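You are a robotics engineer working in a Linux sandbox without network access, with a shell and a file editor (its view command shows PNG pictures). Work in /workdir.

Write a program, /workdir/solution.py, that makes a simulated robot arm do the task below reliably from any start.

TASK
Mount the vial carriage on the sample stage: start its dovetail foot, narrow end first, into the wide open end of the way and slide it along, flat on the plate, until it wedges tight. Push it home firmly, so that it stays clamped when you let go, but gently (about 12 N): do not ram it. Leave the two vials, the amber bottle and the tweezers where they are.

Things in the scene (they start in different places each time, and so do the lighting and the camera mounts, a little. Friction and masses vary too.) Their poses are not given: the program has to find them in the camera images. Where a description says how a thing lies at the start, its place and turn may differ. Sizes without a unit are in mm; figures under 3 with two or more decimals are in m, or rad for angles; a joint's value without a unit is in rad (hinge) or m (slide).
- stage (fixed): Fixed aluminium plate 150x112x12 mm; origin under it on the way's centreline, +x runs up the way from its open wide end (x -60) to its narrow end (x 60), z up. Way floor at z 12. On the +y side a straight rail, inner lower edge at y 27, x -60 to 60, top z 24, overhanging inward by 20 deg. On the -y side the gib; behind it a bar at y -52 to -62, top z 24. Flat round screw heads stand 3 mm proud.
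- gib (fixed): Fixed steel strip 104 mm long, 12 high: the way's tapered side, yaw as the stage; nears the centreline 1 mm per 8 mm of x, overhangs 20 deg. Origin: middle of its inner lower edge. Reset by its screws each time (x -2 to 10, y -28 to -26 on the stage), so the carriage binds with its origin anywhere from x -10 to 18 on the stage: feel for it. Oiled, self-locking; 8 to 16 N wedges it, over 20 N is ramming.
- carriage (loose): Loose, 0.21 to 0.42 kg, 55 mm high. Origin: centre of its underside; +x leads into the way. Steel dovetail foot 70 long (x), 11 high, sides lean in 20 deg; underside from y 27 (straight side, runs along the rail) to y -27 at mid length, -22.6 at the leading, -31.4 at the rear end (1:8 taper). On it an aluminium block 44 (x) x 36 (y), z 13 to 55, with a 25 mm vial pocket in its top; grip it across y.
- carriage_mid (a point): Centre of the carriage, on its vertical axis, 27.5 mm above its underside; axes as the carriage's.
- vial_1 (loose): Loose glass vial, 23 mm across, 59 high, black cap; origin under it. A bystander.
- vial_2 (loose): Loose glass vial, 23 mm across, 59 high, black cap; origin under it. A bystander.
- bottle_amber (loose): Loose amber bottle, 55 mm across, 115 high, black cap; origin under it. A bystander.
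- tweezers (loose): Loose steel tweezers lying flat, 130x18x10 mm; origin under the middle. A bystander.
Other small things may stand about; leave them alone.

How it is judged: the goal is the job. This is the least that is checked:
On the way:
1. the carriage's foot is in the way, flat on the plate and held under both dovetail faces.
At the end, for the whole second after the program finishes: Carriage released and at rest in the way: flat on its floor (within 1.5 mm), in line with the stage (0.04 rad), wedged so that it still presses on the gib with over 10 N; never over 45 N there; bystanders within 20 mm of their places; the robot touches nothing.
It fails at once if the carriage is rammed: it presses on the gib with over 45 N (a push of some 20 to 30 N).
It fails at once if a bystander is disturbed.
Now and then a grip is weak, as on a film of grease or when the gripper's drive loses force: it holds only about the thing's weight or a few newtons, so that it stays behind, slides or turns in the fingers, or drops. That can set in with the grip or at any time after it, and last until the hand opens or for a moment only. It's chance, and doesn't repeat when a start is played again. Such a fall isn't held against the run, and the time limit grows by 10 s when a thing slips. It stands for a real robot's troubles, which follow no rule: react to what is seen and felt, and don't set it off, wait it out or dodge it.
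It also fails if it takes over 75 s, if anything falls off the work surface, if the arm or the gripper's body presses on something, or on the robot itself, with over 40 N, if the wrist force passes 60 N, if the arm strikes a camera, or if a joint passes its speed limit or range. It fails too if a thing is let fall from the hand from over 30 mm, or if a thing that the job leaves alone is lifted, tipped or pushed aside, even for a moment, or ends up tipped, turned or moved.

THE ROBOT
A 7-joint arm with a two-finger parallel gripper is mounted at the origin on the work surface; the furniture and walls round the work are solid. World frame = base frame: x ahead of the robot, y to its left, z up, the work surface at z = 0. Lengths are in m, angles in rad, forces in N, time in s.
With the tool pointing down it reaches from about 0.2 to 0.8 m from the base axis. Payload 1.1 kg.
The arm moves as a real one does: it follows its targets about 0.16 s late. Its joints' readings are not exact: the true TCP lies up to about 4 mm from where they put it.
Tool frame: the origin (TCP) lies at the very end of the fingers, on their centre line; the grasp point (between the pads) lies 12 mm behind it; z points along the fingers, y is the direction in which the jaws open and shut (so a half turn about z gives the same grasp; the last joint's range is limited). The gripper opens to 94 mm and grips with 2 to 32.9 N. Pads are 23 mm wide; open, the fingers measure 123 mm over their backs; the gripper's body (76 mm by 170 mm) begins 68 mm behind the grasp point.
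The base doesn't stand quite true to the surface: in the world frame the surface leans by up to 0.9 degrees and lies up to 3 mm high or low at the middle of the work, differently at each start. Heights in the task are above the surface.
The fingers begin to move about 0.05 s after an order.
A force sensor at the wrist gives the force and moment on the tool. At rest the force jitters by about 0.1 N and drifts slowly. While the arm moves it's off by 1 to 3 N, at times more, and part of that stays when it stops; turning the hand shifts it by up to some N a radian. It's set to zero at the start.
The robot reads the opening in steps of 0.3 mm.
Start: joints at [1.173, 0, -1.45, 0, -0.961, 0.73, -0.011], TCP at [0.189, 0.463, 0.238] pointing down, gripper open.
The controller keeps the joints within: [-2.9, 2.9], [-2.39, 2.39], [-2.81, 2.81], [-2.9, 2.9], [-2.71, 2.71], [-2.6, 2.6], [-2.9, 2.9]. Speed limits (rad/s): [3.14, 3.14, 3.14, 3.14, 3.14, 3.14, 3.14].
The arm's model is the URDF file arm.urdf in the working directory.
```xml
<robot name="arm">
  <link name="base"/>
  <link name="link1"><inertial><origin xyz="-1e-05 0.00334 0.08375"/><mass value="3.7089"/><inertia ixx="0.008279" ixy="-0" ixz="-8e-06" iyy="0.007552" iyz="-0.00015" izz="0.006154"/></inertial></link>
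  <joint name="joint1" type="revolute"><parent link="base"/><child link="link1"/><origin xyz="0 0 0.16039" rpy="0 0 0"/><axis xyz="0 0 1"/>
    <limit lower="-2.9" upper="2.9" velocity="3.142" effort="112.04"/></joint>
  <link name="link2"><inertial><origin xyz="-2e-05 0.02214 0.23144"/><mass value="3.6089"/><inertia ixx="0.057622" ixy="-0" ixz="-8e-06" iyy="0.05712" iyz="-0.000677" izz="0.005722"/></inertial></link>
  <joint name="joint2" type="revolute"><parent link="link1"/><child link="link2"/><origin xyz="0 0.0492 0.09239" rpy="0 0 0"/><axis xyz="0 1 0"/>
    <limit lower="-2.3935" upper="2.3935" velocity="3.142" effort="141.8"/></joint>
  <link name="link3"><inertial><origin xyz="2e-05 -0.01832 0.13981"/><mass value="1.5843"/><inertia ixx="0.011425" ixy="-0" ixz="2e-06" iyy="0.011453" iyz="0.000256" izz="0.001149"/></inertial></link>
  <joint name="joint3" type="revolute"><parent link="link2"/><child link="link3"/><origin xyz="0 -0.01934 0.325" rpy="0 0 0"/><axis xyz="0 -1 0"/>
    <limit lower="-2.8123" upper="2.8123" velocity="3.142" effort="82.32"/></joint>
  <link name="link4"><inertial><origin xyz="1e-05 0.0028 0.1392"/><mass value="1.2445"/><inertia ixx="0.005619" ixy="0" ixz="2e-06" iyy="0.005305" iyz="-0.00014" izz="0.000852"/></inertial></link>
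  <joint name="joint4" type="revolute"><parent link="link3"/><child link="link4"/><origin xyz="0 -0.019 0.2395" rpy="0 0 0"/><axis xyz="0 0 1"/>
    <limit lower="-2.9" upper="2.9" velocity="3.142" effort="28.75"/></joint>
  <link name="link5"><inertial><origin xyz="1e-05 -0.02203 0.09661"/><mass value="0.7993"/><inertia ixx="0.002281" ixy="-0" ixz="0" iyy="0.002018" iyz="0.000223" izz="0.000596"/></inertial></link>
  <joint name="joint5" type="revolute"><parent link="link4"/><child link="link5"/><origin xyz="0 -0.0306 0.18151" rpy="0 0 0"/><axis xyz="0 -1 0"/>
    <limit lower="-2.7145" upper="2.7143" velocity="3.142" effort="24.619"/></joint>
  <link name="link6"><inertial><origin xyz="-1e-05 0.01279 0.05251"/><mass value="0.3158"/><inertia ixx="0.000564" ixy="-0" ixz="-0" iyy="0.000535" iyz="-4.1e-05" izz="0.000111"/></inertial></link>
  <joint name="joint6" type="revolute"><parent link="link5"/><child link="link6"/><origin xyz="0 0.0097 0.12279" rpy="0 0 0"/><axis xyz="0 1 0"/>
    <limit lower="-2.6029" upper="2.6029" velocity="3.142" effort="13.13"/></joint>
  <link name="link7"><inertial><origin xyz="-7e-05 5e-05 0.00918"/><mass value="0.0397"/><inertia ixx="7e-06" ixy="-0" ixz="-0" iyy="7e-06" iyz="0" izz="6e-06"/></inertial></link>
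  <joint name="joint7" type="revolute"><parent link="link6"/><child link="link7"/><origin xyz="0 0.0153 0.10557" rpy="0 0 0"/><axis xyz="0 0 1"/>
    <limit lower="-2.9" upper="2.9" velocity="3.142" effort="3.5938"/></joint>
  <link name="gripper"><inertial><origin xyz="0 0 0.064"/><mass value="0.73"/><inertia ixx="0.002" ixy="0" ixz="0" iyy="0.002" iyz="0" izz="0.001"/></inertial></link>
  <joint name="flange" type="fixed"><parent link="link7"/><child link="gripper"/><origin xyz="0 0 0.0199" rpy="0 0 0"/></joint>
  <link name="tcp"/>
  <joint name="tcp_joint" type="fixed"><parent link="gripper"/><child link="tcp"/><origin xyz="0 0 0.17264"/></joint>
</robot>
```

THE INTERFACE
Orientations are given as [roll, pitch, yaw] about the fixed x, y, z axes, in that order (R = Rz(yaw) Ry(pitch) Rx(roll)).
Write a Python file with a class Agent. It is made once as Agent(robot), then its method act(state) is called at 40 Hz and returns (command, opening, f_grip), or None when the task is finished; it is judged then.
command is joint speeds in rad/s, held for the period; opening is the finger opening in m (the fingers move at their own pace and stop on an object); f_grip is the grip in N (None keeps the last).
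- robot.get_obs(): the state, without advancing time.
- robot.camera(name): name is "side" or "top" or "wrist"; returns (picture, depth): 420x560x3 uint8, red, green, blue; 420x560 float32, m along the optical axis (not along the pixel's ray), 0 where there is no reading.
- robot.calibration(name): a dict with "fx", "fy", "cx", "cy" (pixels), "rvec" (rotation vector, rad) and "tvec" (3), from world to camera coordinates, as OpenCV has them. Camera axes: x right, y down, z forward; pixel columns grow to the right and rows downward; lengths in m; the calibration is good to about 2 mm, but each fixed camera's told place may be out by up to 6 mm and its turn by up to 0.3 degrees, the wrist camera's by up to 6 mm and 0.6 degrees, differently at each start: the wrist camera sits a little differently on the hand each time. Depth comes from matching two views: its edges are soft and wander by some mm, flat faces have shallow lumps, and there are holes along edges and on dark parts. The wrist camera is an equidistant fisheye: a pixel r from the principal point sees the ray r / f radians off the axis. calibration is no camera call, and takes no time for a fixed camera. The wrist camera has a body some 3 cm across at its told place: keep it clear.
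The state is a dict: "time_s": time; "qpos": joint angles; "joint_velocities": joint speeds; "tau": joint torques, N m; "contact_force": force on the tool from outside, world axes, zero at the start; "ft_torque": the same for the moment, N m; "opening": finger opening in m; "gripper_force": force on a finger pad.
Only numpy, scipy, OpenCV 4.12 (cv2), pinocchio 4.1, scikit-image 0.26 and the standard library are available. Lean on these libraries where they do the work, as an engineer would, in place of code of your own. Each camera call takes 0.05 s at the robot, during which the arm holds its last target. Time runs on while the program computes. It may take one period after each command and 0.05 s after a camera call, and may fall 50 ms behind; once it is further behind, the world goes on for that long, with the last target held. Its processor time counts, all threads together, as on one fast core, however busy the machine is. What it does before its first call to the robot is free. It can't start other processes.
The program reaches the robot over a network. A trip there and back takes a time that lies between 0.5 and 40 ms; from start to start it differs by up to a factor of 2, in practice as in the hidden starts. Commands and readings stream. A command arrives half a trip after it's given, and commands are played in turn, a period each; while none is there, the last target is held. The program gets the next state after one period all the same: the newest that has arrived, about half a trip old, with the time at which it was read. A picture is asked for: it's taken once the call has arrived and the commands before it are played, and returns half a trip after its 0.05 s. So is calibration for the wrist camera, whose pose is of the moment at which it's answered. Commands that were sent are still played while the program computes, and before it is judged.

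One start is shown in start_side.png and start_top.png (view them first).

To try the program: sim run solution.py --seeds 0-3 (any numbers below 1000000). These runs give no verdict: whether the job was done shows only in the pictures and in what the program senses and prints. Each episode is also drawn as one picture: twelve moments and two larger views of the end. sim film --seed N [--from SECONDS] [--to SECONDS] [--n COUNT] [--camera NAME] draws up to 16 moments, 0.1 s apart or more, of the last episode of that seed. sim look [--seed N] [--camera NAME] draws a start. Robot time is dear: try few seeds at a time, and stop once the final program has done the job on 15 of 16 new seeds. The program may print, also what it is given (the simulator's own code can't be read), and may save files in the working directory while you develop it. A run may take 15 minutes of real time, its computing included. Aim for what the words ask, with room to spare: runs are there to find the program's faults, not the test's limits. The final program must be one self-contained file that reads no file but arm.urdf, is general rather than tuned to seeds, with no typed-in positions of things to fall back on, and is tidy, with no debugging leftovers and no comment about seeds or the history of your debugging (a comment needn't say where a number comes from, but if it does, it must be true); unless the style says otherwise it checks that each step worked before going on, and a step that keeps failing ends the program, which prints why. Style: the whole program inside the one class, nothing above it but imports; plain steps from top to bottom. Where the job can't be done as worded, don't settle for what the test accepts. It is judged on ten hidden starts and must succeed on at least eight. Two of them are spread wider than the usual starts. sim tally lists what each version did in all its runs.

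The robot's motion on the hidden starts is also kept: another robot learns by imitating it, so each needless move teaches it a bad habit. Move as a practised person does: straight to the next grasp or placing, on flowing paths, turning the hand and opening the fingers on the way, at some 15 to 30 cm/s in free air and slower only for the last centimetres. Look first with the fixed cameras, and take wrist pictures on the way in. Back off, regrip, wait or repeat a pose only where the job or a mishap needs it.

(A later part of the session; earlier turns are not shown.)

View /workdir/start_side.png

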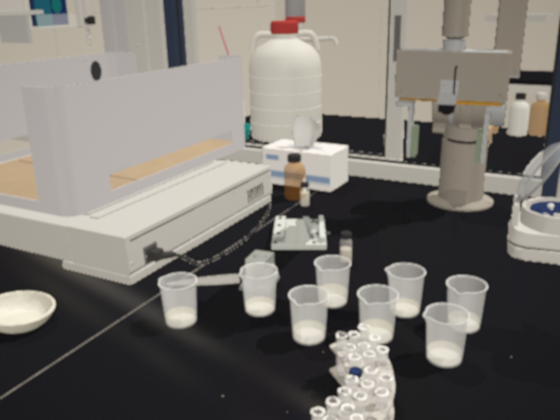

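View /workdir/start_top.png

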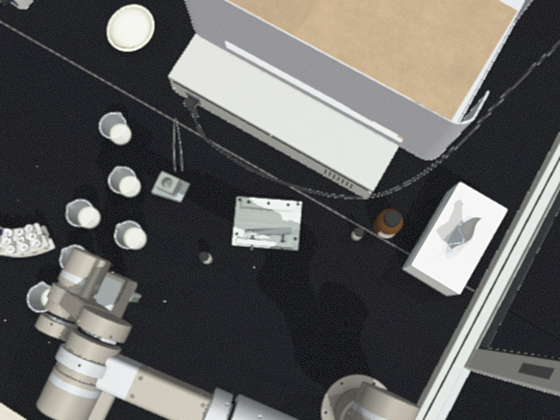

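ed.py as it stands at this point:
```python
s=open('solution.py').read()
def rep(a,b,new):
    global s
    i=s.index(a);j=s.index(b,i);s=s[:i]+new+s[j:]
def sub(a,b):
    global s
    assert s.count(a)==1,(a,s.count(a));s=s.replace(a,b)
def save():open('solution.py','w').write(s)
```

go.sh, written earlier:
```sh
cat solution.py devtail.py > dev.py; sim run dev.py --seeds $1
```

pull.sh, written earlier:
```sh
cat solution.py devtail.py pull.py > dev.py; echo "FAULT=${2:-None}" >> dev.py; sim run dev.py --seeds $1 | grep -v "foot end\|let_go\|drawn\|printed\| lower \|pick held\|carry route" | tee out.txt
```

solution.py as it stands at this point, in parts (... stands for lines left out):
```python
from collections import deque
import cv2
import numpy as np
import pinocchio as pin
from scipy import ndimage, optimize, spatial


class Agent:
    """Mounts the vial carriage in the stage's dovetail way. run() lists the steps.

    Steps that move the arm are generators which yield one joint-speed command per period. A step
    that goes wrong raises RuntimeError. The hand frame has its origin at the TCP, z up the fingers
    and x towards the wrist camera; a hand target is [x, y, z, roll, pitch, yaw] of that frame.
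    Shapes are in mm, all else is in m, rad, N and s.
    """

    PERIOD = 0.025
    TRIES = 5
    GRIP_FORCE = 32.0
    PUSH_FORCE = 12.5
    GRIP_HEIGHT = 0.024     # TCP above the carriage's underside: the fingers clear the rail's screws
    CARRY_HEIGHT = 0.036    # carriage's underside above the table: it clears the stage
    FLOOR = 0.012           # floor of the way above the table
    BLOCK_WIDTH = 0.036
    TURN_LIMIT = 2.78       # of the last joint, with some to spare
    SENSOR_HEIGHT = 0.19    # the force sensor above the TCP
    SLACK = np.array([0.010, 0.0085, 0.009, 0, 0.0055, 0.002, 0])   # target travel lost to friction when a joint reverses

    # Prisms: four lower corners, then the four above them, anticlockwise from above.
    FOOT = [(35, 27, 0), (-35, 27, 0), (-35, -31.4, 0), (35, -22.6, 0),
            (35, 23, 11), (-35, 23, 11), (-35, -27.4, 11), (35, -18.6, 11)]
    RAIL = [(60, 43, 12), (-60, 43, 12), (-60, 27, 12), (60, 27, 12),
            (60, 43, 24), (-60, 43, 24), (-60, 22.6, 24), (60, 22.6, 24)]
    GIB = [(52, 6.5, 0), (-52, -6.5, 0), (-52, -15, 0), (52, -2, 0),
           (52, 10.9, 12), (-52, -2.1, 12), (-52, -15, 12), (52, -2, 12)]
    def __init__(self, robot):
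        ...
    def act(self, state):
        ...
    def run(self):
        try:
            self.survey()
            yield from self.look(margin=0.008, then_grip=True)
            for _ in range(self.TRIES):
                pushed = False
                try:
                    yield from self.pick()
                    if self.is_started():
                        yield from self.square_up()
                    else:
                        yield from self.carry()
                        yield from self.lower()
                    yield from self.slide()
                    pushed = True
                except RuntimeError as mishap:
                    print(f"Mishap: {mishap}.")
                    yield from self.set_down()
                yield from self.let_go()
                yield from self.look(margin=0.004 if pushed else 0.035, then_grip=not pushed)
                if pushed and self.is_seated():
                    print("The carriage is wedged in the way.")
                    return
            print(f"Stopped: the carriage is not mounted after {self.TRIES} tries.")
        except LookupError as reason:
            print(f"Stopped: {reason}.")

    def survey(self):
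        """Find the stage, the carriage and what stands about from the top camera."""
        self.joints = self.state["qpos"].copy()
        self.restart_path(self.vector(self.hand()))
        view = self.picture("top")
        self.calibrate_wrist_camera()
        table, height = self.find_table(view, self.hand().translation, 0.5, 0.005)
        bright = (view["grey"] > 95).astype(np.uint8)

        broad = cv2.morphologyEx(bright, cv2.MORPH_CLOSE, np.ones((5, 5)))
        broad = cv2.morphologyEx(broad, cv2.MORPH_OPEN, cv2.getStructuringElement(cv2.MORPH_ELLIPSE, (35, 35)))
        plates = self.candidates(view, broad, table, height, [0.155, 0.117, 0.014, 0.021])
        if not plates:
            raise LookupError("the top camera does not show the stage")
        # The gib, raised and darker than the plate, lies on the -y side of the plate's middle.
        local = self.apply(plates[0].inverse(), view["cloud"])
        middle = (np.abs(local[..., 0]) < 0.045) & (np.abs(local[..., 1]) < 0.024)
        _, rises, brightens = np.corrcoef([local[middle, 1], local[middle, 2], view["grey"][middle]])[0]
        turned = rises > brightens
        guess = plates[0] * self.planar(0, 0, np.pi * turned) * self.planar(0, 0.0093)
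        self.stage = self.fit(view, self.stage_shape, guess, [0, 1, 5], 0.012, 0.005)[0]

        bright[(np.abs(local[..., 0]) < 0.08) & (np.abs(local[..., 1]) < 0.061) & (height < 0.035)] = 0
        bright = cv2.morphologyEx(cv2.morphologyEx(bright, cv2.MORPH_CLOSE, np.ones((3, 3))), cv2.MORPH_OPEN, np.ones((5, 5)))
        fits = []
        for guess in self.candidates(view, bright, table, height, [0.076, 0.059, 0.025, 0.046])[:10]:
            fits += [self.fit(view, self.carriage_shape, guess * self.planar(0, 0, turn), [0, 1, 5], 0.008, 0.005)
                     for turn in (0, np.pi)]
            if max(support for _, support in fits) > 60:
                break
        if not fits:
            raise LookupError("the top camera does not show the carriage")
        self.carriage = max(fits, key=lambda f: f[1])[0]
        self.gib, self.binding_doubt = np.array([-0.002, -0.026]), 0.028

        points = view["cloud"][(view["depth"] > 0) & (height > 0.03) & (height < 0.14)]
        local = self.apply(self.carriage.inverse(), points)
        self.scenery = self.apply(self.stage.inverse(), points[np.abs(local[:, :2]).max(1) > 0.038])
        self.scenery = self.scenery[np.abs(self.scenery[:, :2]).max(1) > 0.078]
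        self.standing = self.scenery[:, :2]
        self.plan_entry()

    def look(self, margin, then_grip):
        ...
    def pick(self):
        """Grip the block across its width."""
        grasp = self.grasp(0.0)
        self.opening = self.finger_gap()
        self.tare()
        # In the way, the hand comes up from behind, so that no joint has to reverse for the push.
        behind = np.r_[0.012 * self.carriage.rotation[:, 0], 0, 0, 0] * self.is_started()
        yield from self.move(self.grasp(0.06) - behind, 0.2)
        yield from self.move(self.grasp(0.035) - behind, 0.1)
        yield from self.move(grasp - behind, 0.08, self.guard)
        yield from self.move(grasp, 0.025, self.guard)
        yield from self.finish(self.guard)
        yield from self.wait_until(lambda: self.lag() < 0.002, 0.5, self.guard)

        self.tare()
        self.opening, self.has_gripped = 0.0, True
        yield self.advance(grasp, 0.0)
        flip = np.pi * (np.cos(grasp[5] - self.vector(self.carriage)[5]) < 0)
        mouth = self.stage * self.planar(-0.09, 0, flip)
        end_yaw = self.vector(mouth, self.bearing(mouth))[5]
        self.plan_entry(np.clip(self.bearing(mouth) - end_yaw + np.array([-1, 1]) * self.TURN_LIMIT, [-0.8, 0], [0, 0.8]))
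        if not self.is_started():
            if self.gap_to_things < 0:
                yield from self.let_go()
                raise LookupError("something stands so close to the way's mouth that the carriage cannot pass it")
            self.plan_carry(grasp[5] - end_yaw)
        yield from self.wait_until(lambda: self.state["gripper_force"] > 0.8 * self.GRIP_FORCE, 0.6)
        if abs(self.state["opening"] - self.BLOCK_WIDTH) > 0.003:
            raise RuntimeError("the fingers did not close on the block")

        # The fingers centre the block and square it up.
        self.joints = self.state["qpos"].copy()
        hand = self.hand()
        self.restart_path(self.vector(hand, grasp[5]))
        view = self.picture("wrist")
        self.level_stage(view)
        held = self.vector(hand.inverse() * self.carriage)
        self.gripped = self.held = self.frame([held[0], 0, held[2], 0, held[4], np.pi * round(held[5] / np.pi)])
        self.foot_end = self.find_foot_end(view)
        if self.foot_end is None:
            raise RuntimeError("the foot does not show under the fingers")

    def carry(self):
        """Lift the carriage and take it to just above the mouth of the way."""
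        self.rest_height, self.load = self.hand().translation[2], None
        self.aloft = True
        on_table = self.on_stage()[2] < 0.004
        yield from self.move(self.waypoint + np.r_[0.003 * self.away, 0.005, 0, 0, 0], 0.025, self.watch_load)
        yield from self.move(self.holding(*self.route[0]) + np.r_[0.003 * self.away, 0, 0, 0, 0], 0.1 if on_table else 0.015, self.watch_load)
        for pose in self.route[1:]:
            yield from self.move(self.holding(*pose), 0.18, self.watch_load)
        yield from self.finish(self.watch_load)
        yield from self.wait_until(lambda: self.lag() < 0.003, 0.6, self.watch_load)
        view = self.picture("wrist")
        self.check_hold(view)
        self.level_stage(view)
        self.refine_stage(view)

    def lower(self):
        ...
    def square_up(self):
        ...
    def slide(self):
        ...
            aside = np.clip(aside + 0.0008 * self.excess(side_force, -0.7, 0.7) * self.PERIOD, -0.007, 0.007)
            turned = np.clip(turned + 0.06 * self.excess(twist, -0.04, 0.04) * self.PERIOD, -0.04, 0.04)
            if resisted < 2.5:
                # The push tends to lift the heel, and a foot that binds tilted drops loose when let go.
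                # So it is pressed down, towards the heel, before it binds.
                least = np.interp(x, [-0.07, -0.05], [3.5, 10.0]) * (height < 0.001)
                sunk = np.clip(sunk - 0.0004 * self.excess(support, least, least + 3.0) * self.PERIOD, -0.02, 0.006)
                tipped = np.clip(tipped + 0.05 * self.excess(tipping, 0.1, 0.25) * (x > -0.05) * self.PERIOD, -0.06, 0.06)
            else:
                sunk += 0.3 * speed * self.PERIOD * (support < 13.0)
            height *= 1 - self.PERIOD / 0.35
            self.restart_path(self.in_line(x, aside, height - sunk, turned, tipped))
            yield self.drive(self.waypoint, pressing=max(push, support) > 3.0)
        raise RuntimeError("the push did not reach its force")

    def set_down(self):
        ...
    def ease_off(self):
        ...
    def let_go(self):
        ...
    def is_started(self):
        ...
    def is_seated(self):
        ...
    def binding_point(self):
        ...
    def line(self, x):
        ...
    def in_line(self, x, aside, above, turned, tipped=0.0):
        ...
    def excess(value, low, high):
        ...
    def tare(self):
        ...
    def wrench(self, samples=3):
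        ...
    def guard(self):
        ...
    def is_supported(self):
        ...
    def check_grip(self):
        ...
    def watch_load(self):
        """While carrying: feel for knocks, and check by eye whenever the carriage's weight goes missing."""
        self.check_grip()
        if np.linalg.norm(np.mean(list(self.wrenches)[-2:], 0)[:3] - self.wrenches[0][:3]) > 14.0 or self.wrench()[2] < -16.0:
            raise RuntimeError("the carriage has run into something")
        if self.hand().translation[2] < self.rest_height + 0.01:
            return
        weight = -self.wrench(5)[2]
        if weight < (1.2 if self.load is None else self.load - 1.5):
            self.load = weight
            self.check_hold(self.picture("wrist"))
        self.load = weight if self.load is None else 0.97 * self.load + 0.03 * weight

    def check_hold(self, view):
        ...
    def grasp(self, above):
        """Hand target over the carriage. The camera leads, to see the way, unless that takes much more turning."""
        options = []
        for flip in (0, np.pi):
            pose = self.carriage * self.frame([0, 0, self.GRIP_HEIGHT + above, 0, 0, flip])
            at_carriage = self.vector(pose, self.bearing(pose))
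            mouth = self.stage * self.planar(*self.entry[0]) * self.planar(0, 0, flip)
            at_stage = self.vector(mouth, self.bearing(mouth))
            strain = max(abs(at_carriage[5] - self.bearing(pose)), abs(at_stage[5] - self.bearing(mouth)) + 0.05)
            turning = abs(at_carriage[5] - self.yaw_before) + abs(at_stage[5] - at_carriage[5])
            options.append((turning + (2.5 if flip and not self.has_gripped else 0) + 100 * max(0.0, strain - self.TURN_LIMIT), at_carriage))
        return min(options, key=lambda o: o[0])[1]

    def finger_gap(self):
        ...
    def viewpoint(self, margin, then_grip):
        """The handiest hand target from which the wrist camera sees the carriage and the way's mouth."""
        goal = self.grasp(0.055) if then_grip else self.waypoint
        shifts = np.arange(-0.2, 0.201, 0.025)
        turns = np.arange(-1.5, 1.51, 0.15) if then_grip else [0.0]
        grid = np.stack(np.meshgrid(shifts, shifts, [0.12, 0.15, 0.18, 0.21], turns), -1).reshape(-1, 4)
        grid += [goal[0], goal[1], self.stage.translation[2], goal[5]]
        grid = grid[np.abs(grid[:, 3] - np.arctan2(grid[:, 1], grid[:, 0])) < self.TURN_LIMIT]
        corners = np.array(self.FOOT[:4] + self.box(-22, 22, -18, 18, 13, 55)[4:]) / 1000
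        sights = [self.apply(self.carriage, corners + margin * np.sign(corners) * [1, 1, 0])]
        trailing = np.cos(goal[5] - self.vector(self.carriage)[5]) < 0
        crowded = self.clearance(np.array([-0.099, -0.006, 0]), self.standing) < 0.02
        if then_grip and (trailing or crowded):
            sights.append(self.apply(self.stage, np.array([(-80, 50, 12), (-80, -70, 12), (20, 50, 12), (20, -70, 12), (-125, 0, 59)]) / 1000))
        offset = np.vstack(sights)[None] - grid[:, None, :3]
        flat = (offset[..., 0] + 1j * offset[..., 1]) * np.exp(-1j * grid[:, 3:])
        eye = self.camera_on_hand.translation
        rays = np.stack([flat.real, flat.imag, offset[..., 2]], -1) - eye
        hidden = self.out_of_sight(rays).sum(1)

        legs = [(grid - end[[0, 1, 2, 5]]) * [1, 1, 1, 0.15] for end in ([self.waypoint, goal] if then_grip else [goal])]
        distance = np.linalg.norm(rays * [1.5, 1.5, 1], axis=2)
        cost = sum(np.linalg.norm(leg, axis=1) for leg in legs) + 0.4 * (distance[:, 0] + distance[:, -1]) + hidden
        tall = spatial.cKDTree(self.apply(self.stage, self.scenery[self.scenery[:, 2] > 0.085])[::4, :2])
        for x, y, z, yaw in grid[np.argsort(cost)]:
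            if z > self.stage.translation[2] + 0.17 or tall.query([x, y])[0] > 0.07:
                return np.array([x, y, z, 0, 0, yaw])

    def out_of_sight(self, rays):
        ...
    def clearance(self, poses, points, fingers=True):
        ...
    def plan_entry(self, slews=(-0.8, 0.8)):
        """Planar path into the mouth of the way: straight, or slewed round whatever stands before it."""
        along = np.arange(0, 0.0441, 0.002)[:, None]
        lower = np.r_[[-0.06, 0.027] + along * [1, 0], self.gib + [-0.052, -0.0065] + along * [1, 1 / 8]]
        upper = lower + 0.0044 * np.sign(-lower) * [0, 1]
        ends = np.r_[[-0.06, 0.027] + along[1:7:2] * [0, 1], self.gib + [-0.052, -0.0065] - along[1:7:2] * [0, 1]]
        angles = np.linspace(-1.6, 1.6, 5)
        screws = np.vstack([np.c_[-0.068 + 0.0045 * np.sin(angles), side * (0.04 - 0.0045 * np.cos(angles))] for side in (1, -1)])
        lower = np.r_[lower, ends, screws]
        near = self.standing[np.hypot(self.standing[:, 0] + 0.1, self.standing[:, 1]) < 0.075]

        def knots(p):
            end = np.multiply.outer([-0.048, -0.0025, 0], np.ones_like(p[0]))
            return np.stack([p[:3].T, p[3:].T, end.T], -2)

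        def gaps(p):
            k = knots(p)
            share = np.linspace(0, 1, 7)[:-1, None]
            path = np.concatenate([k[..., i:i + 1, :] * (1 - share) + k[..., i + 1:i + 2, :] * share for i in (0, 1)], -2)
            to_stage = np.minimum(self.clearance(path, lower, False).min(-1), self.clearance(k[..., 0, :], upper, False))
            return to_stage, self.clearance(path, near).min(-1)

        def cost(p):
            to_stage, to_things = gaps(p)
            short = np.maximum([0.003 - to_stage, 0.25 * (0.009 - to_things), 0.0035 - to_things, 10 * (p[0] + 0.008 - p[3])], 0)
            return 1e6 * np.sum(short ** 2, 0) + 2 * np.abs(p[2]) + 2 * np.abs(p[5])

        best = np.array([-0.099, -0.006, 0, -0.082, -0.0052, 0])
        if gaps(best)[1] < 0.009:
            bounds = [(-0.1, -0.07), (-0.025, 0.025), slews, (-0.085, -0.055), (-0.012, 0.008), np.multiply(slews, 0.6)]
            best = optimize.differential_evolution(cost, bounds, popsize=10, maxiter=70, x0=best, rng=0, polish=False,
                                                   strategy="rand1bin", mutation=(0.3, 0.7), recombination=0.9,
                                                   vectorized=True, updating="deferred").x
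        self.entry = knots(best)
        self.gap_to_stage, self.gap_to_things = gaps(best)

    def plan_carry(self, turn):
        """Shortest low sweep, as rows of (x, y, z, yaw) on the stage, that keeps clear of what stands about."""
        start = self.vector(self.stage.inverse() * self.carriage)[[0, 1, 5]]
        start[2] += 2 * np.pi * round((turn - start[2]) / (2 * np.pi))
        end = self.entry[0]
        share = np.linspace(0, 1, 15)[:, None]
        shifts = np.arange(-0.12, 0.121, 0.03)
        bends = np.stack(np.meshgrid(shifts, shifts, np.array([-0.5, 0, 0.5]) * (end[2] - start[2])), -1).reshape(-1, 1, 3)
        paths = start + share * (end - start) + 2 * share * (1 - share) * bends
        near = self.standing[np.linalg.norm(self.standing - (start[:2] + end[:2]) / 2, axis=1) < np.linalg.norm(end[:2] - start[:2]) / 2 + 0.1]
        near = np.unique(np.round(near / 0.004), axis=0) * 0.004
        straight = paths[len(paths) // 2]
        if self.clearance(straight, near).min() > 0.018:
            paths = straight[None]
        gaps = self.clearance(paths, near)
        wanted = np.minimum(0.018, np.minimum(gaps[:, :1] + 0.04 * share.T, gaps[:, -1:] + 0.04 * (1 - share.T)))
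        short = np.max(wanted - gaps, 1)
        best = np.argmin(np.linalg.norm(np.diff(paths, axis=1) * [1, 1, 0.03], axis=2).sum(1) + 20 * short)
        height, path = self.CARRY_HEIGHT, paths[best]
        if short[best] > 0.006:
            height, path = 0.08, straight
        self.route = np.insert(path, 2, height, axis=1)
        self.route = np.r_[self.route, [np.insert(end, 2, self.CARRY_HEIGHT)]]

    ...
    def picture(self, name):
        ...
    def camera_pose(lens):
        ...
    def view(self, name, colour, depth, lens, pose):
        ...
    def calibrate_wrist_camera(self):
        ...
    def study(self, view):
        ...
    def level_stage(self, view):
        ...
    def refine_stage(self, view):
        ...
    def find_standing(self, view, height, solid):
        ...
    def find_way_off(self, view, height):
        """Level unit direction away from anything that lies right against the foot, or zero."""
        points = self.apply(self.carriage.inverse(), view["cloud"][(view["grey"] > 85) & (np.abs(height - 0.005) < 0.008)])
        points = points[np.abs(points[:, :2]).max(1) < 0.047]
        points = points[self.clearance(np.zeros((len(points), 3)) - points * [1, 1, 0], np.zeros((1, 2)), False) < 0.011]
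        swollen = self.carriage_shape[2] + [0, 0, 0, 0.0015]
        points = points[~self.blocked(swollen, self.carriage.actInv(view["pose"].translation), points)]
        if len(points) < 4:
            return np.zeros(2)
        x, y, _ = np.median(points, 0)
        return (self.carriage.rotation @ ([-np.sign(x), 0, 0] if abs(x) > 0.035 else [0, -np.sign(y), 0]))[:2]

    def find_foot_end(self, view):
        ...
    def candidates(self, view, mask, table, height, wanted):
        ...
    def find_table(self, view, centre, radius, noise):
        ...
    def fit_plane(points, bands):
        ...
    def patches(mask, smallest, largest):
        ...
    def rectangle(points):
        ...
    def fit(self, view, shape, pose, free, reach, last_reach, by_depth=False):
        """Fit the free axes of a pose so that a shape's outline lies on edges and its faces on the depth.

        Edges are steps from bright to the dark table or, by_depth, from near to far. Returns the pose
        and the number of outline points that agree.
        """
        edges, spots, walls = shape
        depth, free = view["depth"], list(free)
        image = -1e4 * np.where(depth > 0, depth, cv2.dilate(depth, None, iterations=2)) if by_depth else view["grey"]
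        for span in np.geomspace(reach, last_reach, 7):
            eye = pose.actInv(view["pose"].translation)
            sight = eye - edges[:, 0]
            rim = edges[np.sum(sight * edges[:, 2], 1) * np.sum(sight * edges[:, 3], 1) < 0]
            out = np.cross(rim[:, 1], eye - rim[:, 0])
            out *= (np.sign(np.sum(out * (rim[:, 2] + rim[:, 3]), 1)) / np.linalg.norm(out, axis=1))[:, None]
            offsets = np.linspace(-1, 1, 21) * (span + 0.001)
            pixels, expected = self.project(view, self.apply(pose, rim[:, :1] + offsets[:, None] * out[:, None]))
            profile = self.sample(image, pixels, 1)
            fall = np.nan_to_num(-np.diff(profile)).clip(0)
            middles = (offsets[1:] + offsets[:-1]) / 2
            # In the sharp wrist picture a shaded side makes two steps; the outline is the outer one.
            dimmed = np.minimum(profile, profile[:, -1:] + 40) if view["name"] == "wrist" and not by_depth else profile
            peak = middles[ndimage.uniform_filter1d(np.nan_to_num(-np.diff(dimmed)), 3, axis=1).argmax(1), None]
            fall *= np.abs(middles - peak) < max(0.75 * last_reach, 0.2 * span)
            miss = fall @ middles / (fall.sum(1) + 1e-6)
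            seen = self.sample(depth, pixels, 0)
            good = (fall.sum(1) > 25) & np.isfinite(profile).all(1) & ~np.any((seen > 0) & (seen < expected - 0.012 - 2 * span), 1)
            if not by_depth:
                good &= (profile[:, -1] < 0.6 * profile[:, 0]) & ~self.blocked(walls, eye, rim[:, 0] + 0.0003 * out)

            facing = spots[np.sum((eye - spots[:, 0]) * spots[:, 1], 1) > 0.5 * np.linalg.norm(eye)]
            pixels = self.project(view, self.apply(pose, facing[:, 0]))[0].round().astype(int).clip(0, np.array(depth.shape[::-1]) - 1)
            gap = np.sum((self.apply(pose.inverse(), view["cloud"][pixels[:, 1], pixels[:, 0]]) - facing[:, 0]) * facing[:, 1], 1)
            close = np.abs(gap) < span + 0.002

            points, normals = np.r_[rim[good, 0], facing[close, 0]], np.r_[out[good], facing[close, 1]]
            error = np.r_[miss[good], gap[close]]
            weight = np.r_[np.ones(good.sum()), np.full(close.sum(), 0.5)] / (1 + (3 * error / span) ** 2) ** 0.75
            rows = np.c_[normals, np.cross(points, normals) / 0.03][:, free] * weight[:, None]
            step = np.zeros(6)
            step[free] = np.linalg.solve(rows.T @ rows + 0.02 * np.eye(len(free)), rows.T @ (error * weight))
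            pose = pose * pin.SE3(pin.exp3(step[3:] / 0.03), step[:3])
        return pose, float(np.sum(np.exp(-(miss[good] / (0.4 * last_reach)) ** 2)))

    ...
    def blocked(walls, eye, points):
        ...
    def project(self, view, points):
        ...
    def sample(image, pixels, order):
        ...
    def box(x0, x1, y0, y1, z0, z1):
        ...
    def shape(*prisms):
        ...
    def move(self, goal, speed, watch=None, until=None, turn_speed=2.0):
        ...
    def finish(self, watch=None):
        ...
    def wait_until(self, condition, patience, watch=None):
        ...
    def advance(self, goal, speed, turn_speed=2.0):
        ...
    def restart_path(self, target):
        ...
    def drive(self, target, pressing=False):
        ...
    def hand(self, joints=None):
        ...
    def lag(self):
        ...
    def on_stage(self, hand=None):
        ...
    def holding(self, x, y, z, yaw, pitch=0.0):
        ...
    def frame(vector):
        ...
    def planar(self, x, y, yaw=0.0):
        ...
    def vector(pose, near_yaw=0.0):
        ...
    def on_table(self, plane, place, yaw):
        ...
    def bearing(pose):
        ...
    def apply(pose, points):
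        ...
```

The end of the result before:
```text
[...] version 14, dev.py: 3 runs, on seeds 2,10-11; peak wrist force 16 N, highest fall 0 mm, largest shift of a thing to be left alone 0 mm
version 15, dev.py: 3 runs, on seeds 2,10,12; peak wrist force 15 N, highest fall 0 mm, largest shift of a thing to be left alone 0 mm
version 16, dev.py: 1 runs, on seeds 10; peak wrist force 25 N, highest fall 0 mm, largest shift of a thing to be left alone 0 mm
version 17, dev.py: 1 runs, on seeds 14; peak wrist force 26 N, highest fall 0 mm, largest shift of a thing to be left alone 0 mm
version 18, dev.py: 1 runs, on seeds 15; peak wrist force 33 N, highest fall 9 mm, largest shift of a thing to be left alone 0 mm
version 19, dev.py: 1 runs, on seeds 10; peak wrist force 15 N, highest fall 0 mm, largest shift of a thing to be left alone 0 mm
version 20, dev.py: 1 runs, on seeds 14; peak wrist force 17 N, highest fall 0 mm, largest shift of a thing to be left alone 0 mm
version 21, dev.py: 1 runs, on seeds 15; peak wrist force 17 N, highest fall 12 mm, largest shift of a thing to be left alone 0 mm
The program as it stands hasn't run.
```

```bash
cd /workdir && sed -n 658,690p solution.py; cat pull.py; python -m pyflakes solution.py 2>&1 | head; awk 'length>130{print FILENAME":"NR": "length}' solution.py
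```

```bash
cd /workdir && sh pull.sh 20-23
```

```text
        return table, height

    def refine_stage(self, view):
        """Refit the stage and its gib, if enough of them shows."""
        pose, support = self.fit(view, self.stage_shape, self.stage, [0, 1, 5], 0.016, 0.002)
        if support > 90:
            self.stage, self.stage_seen = pose, True
            gib, support = self.fit(view, self.gib_shape, pose * self.frame([0.004, -0.027, self.FLOOR, 0, 0, 0]), [0, 1], 0.008, 0.002, True)
            seen = pose.actInv(gib.translation)[:2]
            allowed = np.clip(seen, [-0.002, -0.028], [0.010, -0.026])
            if support > 25 and not self.gib_hidden and np.all(np.abs(seen - allowed) < [0.002, 0.0006]):
                self.gib, self.binding_doubt = allowed, 0.007

    def find_standing(self, view, height, solid):
        """Outline, on the stage, of all that stands high enough to meet the carried carriage."""
        outlines = []
        to_stage = self.stage.inverse()
        steady = cv2.morphologyEx(view["depth"], cv2.MORPH_GRADIENT, np.ones((3, 3))) < 0.008
        mask = solid & (height > 0.03) & (height < 0.14)
        mask[mask] = np.any(np.abs(self.apply(self.carriage.inverse(), view["cloud"][mask])[:, :2]) > [0.034, 0.03], axis=1)
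        for patch in self.patches(cv2.morphologyEx(mask.astype(np.uint8), cv2.MORPH_OPEN, np.ones((3, 3))), 40, np.inf):
            points = self.apply(to_stage, view["cloud"][patch][steady[patch]])
            cap = points[points[:, 2] > 0.053]
            if len(cap) > 20 and np.ptp(cap, axis=0).max() < 0.028:
                angles = np.linspace(0, 2 * np.pi, 24, endpoint=False)
                centre = np.mean(np.percentile(cap[:, :2], [3, 97], axis=0), 0)
                outlines.append(centre + 0.012 * np.c_[np.cos(angles), np.sin(angles)])
            else:
                outlines.append(np.unique(np.round(points[:, 0] / 0.003) + 1j * np.round(points[:, 1] / 0.003)).view(float).reshape(-1, 2) * 0.003)
        in_hand_axes = self.camera_on_hand.rotation @ view["pose"].rotation.T
        unseen = self.out_of_sight((self.apply(self.stage, self.scenery) - view["pose"].translation) @ in_hand_axes.T)
        self.standing = np.vstack(outlines + [self.scenery[unseen, :2]])

def run(s):
    yield from Base.run(s)
    print('   done at %.2f'%s.state['time_s'])
    s.phase='pull';x=s.vector(s.stage.inverse()*s.carriage)[0];flip=s.vector(s.held)[5];s.opening=0.
    at=lambda dx,z:s.vector(s.stage*s.frame([x+dx,0,.012+z,0,.12,0])*s.planar(0,0,flip),s.waypoint[5])
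    yield from s.move(at(.046,.07),.15);yield from s.move(at(.046,.018),.1);yield from s.move(at(.039,.018),.012);yield from s.finish();yield from s.wait_until(lambda:False,.2);s.tare();F=[]
    for i in range(130):
        s.restart_path(s.target-np.r_[s.stage.rotation[:,0]*.005*.025,0,0,0]);yield s.drive(s.waypoint,True)
        F.append(np.r_[((s.stage.inverse()*s.hand()).translation[0]-x)*1e3,s.wrench(1)])
        if F[-1][0]<29.5:break
    F=np.array(F);k=np.argmax(np.convolve(F[:,1],np.ones(3)/3,'same'));print('BREAKOUT %.1f N, sliding %.1f'%(F[k-1:k+2,1].mean(),F[-6:,1].mean()),'at',F[k]*[1,1,1,1,100,100,100]);print(F[::4,1])
Agent.run=run
solution.py:199: 142
solution.py:426: 141
solution.py:448: 143
solution.py:532: 143
solution.py:665: 142
solution.py:686: 147
solution.py:782: 131
solution.py:787: 135
```

```text
seed 20: ran (16.79 s, 0.27 s of it while the program computed)
  peaks (forces smoothed over 0.04 s; joint_speed as a share of its limit): {'wrist_N': 16.36, 'joint_speed': 0.44}
     0.00- 1.91 look carriage on stage [-135.2   31.8   -0.2    0.     0.   -81.1] gib [ -1.6 -27.3] bind 0.8
     6.13-10.38 slide at [ 1.9 -0.6 11.9  0.2 -0.2  0.2] w [-14.2  -1.7  11.2 -31.8 -29.8  -4.3]
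    10.88-11.59 look carriage on stage [ 1.4  0.2 11.6  0.   0.  -0.7] gib [ -1.6 -27.3] bind 0.8
    The carriage is wedged in the way.
       done at 11.59
    BREAKOUT 6.6 N, sliding 0.9 at [33.9  7.1 -0.5  0.7 -6.9 17.1  4.4]
    [ 0.1 -0.2  0.   0.1 -0.1  0.2  0.2  0.2  0.3 -0.1  0.2  0.3  4.   7.1  1.4  0.9  1.   1.4  1.1  1.   0.9]
    id 2964
seed 21: ran (16.88 s, 0.18 s of it while the program computed)
  peaks (forces smoothed over 0.04 s; joint_speed as a share of its limit): {'wrist_N': 16.1, 'joint_speed': 0.58}
     0.00- 1.90 look carriage on stage [-175.2  -38.     0.2    0.    -0.   153.1] gib [ -2. -26.] bind -10.0
     6.38-10.20 slide at [-1.3 -0.2 12.8  0.2 -0.   0.2] w [-14.4  -3.5   9.8 -55.1 -39.   -7.2]
    10.70-11.43 look carriage on stage [-3.  -0.6 12.   0.   0.  -0.1] gib [  5.2 -26.6] bind 1.7
    The carriage is wedged in the way.
       done at 11.43
    BREAKOUT 7.9 N, sliding 1.1 at [33.6  7.9  1.2  2.5 -3.1 22.2  0.5]
    [ 0.1  0.2  0.3  0.1  0.3  0.4  0.3  0.2  0.3  0.3 -0.2 -0.   4.   7.   7.2  0.7  0.9  1.   1.   1.2  1.1]
    id 2965
seed 22: ran (16.2 s, 0.13 s of it while the program computed)
  peaks (forces smoothed over 0.04 s; joint_speed as a share of its limit): {'wrist_N': 16.33, 'joint_speed': 0.33}
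     0.00- 1.97 look carriage on stage [-142.2   65.7   -0.2   -0.     0.    28.7] gib [  5.2 -26.4] bind 0.6
     5.88- 9.57 slide at [-4.4 -0.2 12.1  0.1 -0.1  0.2] w [-13.7  -1.5  10.8 -21.7 -28.8 -13.9]
    10.07-10.80 look carriage on stage [-4.9 -0.4 11.6  0.  -0.   0.6] gib [  4.  -26.1] bind -3.0
    The carriage is wedged in the way.
       done at 10.80
    BREAKOUT 7.2 N, sliding 0.6 at [33.1  7.7 -0.6  1.1  5.1 14.4  2.2]
    [-0.2 -0.1 -0.1 -0.1 -0.3 -0.3 -0.2 -0.  -0.3 -0.3 -0.  -0.2 -0.1  2.8  5.8 -1.2  0.2  0.3  0.5  0.5  0.5]
    id 2962
seed 23: ran (17.91 s, 0.74 s of it while the program computed)
  peaks (forces smoothed over 0.04 s; joint_speed as a share of its limit): {'wrist_N': 14.33, 'joint_speed': 0.52}
     0.00- 2.22 look carriage on stage [-180.1  110.7   -0.    -0.     0.    91.8] gib [  6.8 -26.2] bind 0.4
     6.88-11.16 slide at [ 0.3  0.3 12.2  0.2  0.1  0.2] w [-13.5  -2.3   7.2 -29.3 -48.6 -12.2]
    11.66-12.36 look carriage on stage [-1.  -0.2 11.5  0.   0.   0.2] gib [  5.7 -26.4] bind 0.7
    The carriage is wedged in the way.
       done at 12.36
    BREAKOUT 8.6 N, sliding 0.7 at [33.9  8.6 -0.2  6.5 -3.1 20.7  0.5]
    [-0.1 -0.  -0.  -0.4  0.1 -0.2  0.1 -0.1 -0.1 -0.3  0.1  1.2  1.9  3.6  5.3  6.7  8.   0.5  0.4  0.6  0.7  0.8]
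    id 2963
4 run
```

```bash
cd /workdir && cp solution.py before_tidy.py && cat > t.py <<'EOF'
from ed import *
sub('''    Steps that move the arm are generators which yield one joint-speed command per period. A step
    that goes wrong raises RuntimeError. The hand frame has its origin at the TCP, z up the fingers
    and x towards the wrist camera; a hand target is [x, y, z, roll, pitch, yaw] of that frame.
    Shapes are in mm, all else is in m, rad, N and s.
''','''    Steps that move the arm are generators which yield one joint-speed command per period. A mishap
    that calls for a new grip raises RuntimeError; LookupError ends the program. The hand frame has
    its origin at the TCP, z up the fingers and x towards the wrist camera; a hand target is
    [x, y, z, roll, pitch, yaw] of that frame. Shapes are in mm, all else is in m, rad, N and s.
''')
sub('''    SLACK = np.array([0.010, 0.0085, 0.009, 0, 0.0055, 0.002, 0])   # target travel lost to friction when a joint reverses
''','''    SLACK = np.array([0.010, 0.0085, 0.009, 0, 0.0055, 0.002, 0])   # travel lost to friction when a joint reverses
''')
sub('''            print(f"Stopped: {reason}.")
''','''            print(f"Stopped: {reason}.")
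            if self.opening == 0.0:
                yield from self.set_down()
                yield from self.let_go()
''')
sub('''                yield from self.let_go()
                raise LookupError("something''','''                raise LookupError("something''')
sub('''        bright = cv2.morphologyEx(cv2.morphologyEx(bright, cv2.MORPH_CLOSE, np.ones((3, 3))), cv2.MORPH_OPEN, np.ones((5, 5)))
''','''        bright = cv2.morphologyEx(bright, cv2.MORPH_CLOSE, np.ones((3, 3)))
        bright = cv2.morphologyEx(bright, cv2.MORPH_OPEN, np.ones((5, 5)))
''')
sub('''        self.plan_entry(np.clip(self.bearing(mouth) - end_yaw + np.array([-1, 1]) * self.TURN_LIMIT, [-0.8, 0], [0, 0.8]))
''','''        slews = self.bearing(mouth) - end_yaw + np.array([-1, 1]) * self.TURN_LIMIT
        self.plan_entry(np.clip(slews, [-0.8, 0], [0, 0.8]))
''')
sub('''        on_table = self.on_stage()[2] < 0.004
        yield from self.move(self.waypoint + np.r_[0.003 * self.away, 0.005, 0, 0, 0], 0.025, self.watch_load)
        yield from self.move(self.holding(*self.route[0]) + np.r_[0.003 * self.away, 0, 0, 0, 0], 0.1 if on_table else 0.015, self.watch_load)
''','''        lift_speed = 0.1 if self.on_stage()[2] < 0.004 else 0.015
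        away = np.r_[0.003 * self.away, 0, 0, 0, 0]
        yield from self.move(self.waypoint + away + [0, 0, 0.005, 0, 0, 0], 0.025, self.watch_load)
        yield from self.move(self.holding(*self.route[0]) + away, lift_speed, self.watch_load)
''')
sub('''                tipped = np.clip(tipped + 0.05 * self.excess(tipping, 0.1, 0.25) * (x > -0.05) * self.PERIOD, -0.06, 0.06)
''','''                if x > -0.05:
                    tipped = np.clip(tipped + 0.05 * self.excess(tipping, 0.1, 0.25) * self.PERIOD, -0.06, 0.06)
''')
sub('''        if np.linalg.norm(np.mean(list(self.wrenches)[-2:], 0)[:3] - self.wrenches[0][:3]) > 14.0 or self.wrench()[2] < -16.0:
''','''        jolt = np.linalg.norm(np.mean(list(self.wrenches)[-2:], 0)[:3] - self.wrenches[0][:3])
        if jolt > 14.0 or self.wrench()[2] < -16.0:
''')
sub('''            options.append((turning + (2.5 if flip and not self.has_gripped else 0) + 100 * max(0.0, strain - self.TURN_LIMIT), at_carriage))
''','''            unsighted = 2.5 if flip and not self.has_gripped else 0.0
            options.append((turning + unsighted + 100 * max(0.0, strain - self.TURN_LIMIT), at_carriage))
''')
sub('''            sights.append(self.apply(self.stage, np.array([(-80, 50, 12), (-80, -70, 12), (20, 50, 12), (20, -70, 12), (-125, 0, 59)]) / 1000))
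''','''            mouth = np.array([(-80, 50, 12), (-80, -70, 12), (20, 50, 12), (20, -70, 12), (-125, 0, 59)]) / 1000
            sights.append(self.apply(self.stage, mouth))
''')
sub('''        screws = np.vstack([np.c_[-0.068 + 0.0045 * np.sin(angles), side * (0.04 - 0.0045 * np.cos(angles))] for side in (1, -1)])
        lower = np.r_[lower, ends, screws]
''','''        screw = np.c_[-0.068 + 0.0045 * np.sin(angles), 0.04 - 0.0045 * np.cos(angles)]
        lower = np.r_[lower, ends, screw, screw * [1, -1]]
''')
sub('''            to_stage = np.minimum(self.clearance(path, lower, False).min(-1), self.clearance(k[..., 0, :], upper, False))
''','''            to_stage = np.minimum(self.clearance(path, lower, False).min(-1),
                                  self.clearance(k[..., 0, :], upper, False))
''')
sub('''            short = np.maximum([0.003 - to_stage, 0.25 * (0.009 - to_things), 0.0035 - to_things, 10 * (p[0] + 0.008 - p[3])], 0)
            return 1e6 * np.sum(short ** 2, 0)''','''            short = [0.003 - to_stage, 0.25 * (0.009 - to_things), 0.0035 - to_things, 10 * (p[0] + 0.008 - p[3])]
            return 1e6 * np.sum(np.maximum(short, 0) ** 2, 0)''')
sub('''        bends = np.stack(np.meshgrid(shifts, shifts, np.array([-0.5, 0, 0.5]) * (end[2] - start[2])), -1).reshape(-1, 1, 3)
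''','''        turns = np.array([-0.5, 0, 0.5]) * (end[2] - start[2])
        bends = np.stack(np.meshgrid(shifts, shifts, turns), -1).reshape(-1, 1, 3)
''')
sub('''        near = self.standing[np.linalg.norm(self.standing - (start[:2] + end[:2]) / 2, axis=1) < np.linalg.norm(end[:2] - start[:2]) / 2 + 0.1]
''','''        middle, radius = (start[:2] + end[:2]) / 2, np.linalg.norm(end[:2] - start[:2]) / 2 + 0.1
        near = self.standing[np.linalg.norm(self.standing - middle, axis=1) < radius]
''')
sub('''            gib, support = self.fit(view, self.gib_shape, pose * self.frame([0.004, -0.027, self.FLOOR, 0, 0, 0]), [0, 1], 0.008, 0.002, True)
''','''            guess = pose * self.frame([0.004, -0.027, self.FLOOR, 0, 0, 0])
            gib, support = self.fit(view, self.gib_shape, guess, [0, 1], 0.008, 0.002, by_depth=True)
''')
sub('''        mask[mask] = np.any(np.abs(self.apply(self.carriage.inverse(), view["cloud"][mask])[:, :2]) > [0.034, 0.03], axis=1)
''','''        about = self.apply(self.carriage.inverse(), view["cloud"][mask])
        mask[mask] = np.any(np.abs(about[:, :2]) > [0.034, 0.03], axis=1)
''')
sub('''                outlines.append(np.unique(np.round(points[:, 0] / 0.003) + 1j * np.round(points[:, 1] / 0.003)).view(float).reshape(-1, 2) * 0.003)
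''','''                cells = np.unique(np.round(points[:, :2] / 0.003) @ [1, 1j])
                outlines.append(0.003 * np.c_[cells.real, cells.imag])
''')
sub('''        points = self.apply(self.carriage.inverse(), view["cloud"][(view["grey"] > 85) & (np.abs(height - 0.005) < 0.008)])
        points = points[np.abs(points[:, :2]).max(1) < 0.047]
        points = points[self.clearance(np.zeros((len(points), 3)) - points * [1, 1, 0], np.zeros((1, 2)), False) < 0.011]
''','''        lying = (view["grey"] > 85) & (np.abs(height - 0.005) < 0.008)
        points = self.apply(self.carriage.inverse(), view["cloud"][lying])
        points = points[np.abs(points[:, :2]).max(1) < 0.047]
        points = points[self.clearance(points * [-1, -1, 0], np.zeros((1, 2)), False) < 0.011]
''')
sub('''            good = (fall.sum(1) > 25) & np.isfinite(profile).all(1) & ~np.any((seen > 0) & (seen < expected - 0.012 - 2 * span), 1)
''','''            covered = np.any((seen > 0) & (seen < expected - 0.012 - 2 * span), 1)
            good = (fall.sum(1) > 25) & np.isfinite(profile).all(1) & ~covered
''')
sub('''            pixels = self.project(view, self.apply(pose, facing[:, 0]))[0].round().astype(int).clip(0, np.array(depth.shape[::-1]) - 1)
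            gap = np.sum((self.apply(pose.inverse(), view["cloud"][pixels[:, 1], pixels[:, 0]]) - facing[:, 0]) * facing[:, 1], 1)
''','''            pixels = self.project(view, self.apply(pose, facing[:, 0]))[0]
            columns, lines = pixels.round().astype(int).clip(0, np.array(depth.shape[::-1]) - 1).T
            gap = np.sum((self.apply(pose.inverse(), view["cloud"][lines, columns]) - facing[:, 0]) * facing[:, 1], 1)
''')
sub('''        self.route = np.insert(path, 2, height, axis=1)
        self.route = np.r_[self.route, [np.insert(end, 2, self.CARRY_HEIGHT)]]
''','''        self.route = np.r_[np.insert(path, 2, height, axis=1), [np.insert(end, 2, self.CARRY_HEIGHT)]]
''')
save()
EOF
python t.py; awk 'length>121{print FILENAME":"NR": "length": "$0}' solution.py; python -c "import solution"
```

```text
solution.py:419: 122:             self.held = self.frame([0, 0, pivot - sunk, 0, pitch, 0]) * self.frame([0, 0, -pivot, 0, 0, 0]) * self.gripped
solution.py:489: 123:         local = (points[:, 0] + 1j * points[:, 1] - (poses[..., :1] + 1j * poses[..., 1:2])) * np.exp(-1j * poses[..., 2:])
solution.py:514: 122:             path = np.concatenate([k[..., i:i + 1, :] * (1 - share) + k[..., i + 1:i + 2, :] * share for i in (0, 1)], -2)
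solution.py:597: 122:         # Axis, level and extent in (x, |y|, z) of the body's side, the pads' sides, the fingers' insides, the pads' tops.
solution.py:613: 128:                 rows.append(np.c_[normal, np.cross(arms[near], normal), np.sum(arms[near] * normal, 1), miss] * weight[:, None])
```

```bash
cd /workdir && cat > t.py <<'EOF'
from ed import *
sub('''            self.held = self.frame([0, 0, pivot - sunk, 0, pitch, 0]) * self.frame([0, 0, -pivot, 0, 0, 0]) * self.gripped
''','''            slip = self.frame([0, 0, pivot - sunk, 0, pitch, 0]) * self.frame([0, 0, -pivot, 0, 0, 0])
            self.held = slip * self.gripped
''')
sub('''        local = (points[:, 0] + 1j * points[:, 1] - (poses[..., :1] + 1j * poses[..., 1:2])) * np.exp(-1j * poses[..., 2:])
''','''        local = (points[:, :2] @ [1, 1j] - (poses[..., :1] + 1j * poses[..., 1:2])) * np.exp(-1j * poses[..., 2:])
''')
sub('''            path = np.concatenate([k[..., i:i + 1, :] * (1 - share) + k[..., i + 1:i + 2, :] * share for i in (0, 1)], -2)
''','''            path = np.concatenate([k[..., [i], :] * (1 - share) + k[..., [i + 1], :] * share for i in (0, 1)], -2)
''')
sub('''        # Axis, level and extent in (x, |y|, z) of the body's side, the pads' sides, the fingers' insides, the pads' tops.
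''','''        # Axis, level and extent in (x, |y|, z) of the body's side, the pads' sides, the fingers' insides
        # and the pads' tops.
''')
sub('''                rows.append(np.c_[normal, np.cross(arms[near], normal), np.sum(arms[near] * normal, 1), miss] * weight[:, None])
''','''                slopes = np.c_[normal, np.cross(arms[near], normal), np.sum(arms[near] * normal, 1)]
                rows.append(np.c_[slopes, miss] * weight[:, None])
''')
save()
EOF
python t.py; sh go.sh 0,24,25,26 | grep -v "foot end\|let_go\|drawn\|printed"; cat diff.py
```

```text
seed 0: ran (16.56 s, 0.43 s of it while the program computed)
  peaks (forces smoothed over 0.04 s; joint_speed as a share of its limit): {'wrist_N': 14.38, 'joint_speed': 0.63}
     0.00- 2.08 look carriage on stage [-158.1   86.8   -0.     0.    -0.   145.5] gib [  7.5 -26.8] bind 5.7
     2.08- 4.09 pick held [ -1.    0.  -25.5   0.    0.1   0. ] off [0.4 0. ] entry [-70.7  -4.8   0.1] gaps 0.4 5.0
     4.09- 6.50 carry route h 36 stage moved [ 2.4 -0.5  0.7  0.1 -0.1 -0.2] gib [  7.7 -26.5]
     6.50- 7.72 lower at [-70.6  -5.1  18.8  -0.   -0.    0.1] w [-0.  -0.6 -0.2 12.1 -2.7 -0.2]
     7.72-11.43 slide at [ 2.1 -0.2 12.5  0.3  0.5 -0. ] w [-13.   -1.4   7.4 -50.  -55.3  -4.7]
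    11.90-12.60 look carriage on stage [ 0.3 -0.4 11.6  0.   0.  -0.3] gib [  7.7 -26.5] bind 3.5
    The carriage is wedged in the way.
       done at 12.60
    id 3076
seed 24: ran (14.61 s, 0.38 s of it while the program computed)
  peaks (forces smoothed over 0.04 s; joint_speed as a share of its limit): {'wrist_N': 15.19, 'joint_speed': 0.6}
     0.00- 1.88 look carriage on stage [-127.1   77.7   -0.3    0.     0.  -103.3] gib [  6.4 -27.2] bind 7.8
     1.88- 3.64 pick held [  -0.9    0.   -25.     0.    -0.  -180. ] off [  -0.7 -180. ] entry [-81.   -5.2  -6.6] gaps 2.9 7.8
     3.64- 5.70 carry route h 36 stage moved [-0.   0.   0.5  0.  -0.   0. ] gib [  6.4 -27.2]
     5.70- 6.38 lower at [-81.2  -5.8  21.7  -0.1  -0.   -6.5] w [ 0.7 -0.1  0.1  4.8 11.4 -0.1]
     6.38- 9.93 slide at [ 4.8 -1.1 11.9  0.3  0.1 -0. ] w [-13.4  -3.    8.4 -58.9 -41.7  -9. ]
    10.43-11.12 look carriage on stage [ 4.3 -0.2 11.8  0.  -0.   0.3] gib [  6.4 -27.2] bind 7.8
    The carriage is wedged in the way.
       done at 11.12
    id 3075
seed 25: ran (15.19 s, 0.14 s of it while the program computed)
  peaks (forces smoothed over 0.04 s; joint_speed as a share of its limit): {'wrist_N': 16.16, 'joint_speed': 0.47}
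     0.00- 2.11 look carriage on stage [-157.    37.5   -0.1   -0.    -0.    36. ] gib [ -2. -26.] bind -10.0
     2.11- 3.61 pick held [  0.2   0.  -25.2   0.    0.    0. ] off [-1.3 -0. ] entry [-99.  -6.   0.] gaps 2.5 1000.0
     3.61- 5.26 carry route h 36 stage moved [ 1.3 -1.2  0.3  0.   0.1 -0.2] gib [ -1.7 -27.9]
     5.26- 5.94 lower at [-98.3  -6.4  21.8  -0.1  -0.1  -0. ] w [-0.5  0.3 -0.1 -2.3 -6.1  0.3]
     5.94-10.12 slide at [ 3.  -0.  12.2  0.1 -0.1  0.1] w [-14.8  -2.5  10.9  -7.1 -36.7 -10.9]
    10.62-11.34 look carriage on stage [ 1.9 -0.4 11.8  0.  -0.   1. ] gib [ -1.7 -27.9] bind 5.4
    The carriage is wedged in the way.
       done at 11.34
    id 3078
seed 26: ran (20.69 s, 0.2 s of it while the program computed)
  peaks (forces smoothed over 0.04 s; joint_speed as a share of its limit): {'wrist_N': 15.09, 'joint_speed': 0.62}
     0.00- 1.84 look carriage on stage [-253.4   48.7    0.1    0.     0.   -89.8] gib [  8.8 -26.6] bind 5.8
     1.84- 3.47 pick held [  -0.9    0.   -25.8    0.    -0.1 -180. ] off [ -0.6 180. ] entry [-99.  -6.   0.] gaps 3.0 36.7
     3.47- 5.92 carry route h 36 stage moved [-0.  -0.   1.4  0.  -0.2 -0. ] gib [  8.8 -26.6]
     5.92- 6.58 lower at [-99.7  -6.8  21.7  -0.1   0.1   0. ] w [-0.2  0.2  0.2 -0.  -2.8  0.2]
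     6.58-11.45 slide at [14.6 -0.8  9.5  0.1 -1.7  0.2] w [ -5.1   0.5   6.2   0.9 -13.8   2.9]
    Mishap: the block has shifted in the fingers.
    11.45-11.60 set_down 
    12.10-12.97 look carriage on stage [ 6.3 -0.7 11.7 -0.  -0.   1.1] gib [  8.8 -26.6] bind 5.8
    12.97-14.97 pick held [   0.3    0.   -24.2    0.     0.  -180. ] off [  -0.7 -179.9] entry [-99.  -6.   0.] gaps 3.0 32.3
    14.97-14.97 square_up 
    14.97-15.68 slide at [ 6.5 -1.3 11.7  0.1  0.1  0.9] w [-13.2  -2.6   7.2 -25.  -53.8 -10.7]
    16.18-16.88 look carriage on stage [ 7.6  0.  11.4 -0.   0.   1. ] gib [  8.8 -26.6] bind 5.8
    The carriage is wedged in the way.
       done at 16.88
    id 3081
4 run
import pickle,sys,numpy as np,cv2
ims=[]
for f in sys.argv[1:]:
    (w0,t0),(w1,t1)=pickle.load(open('data/d_%s.pkl'%f,'rb'));g=lambda a:cv2.cvtColor(a,cv2.COLOR_RGB2GRAY)
    mix=lambda a,b:(np.dstack([g(b),g(b),g(a)])/255.)**.6*255
    o=np.hstack([cv2.resize(mix(t0,t1)[100:320,120:420],(464,340)),mix(w0,w1)[20:360,390:]]).astype('uint8');cv2.putText(o,f,(5,15),0,.5,(0,255,0));ims.append(o)
ims+=[ims[0]*0]*(-len(ims)%3)
cv2.imwrite('b.png',np.vstack([np.hstack(ims[i:i+3]) for i in range(0,len(ims),3)]))
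```

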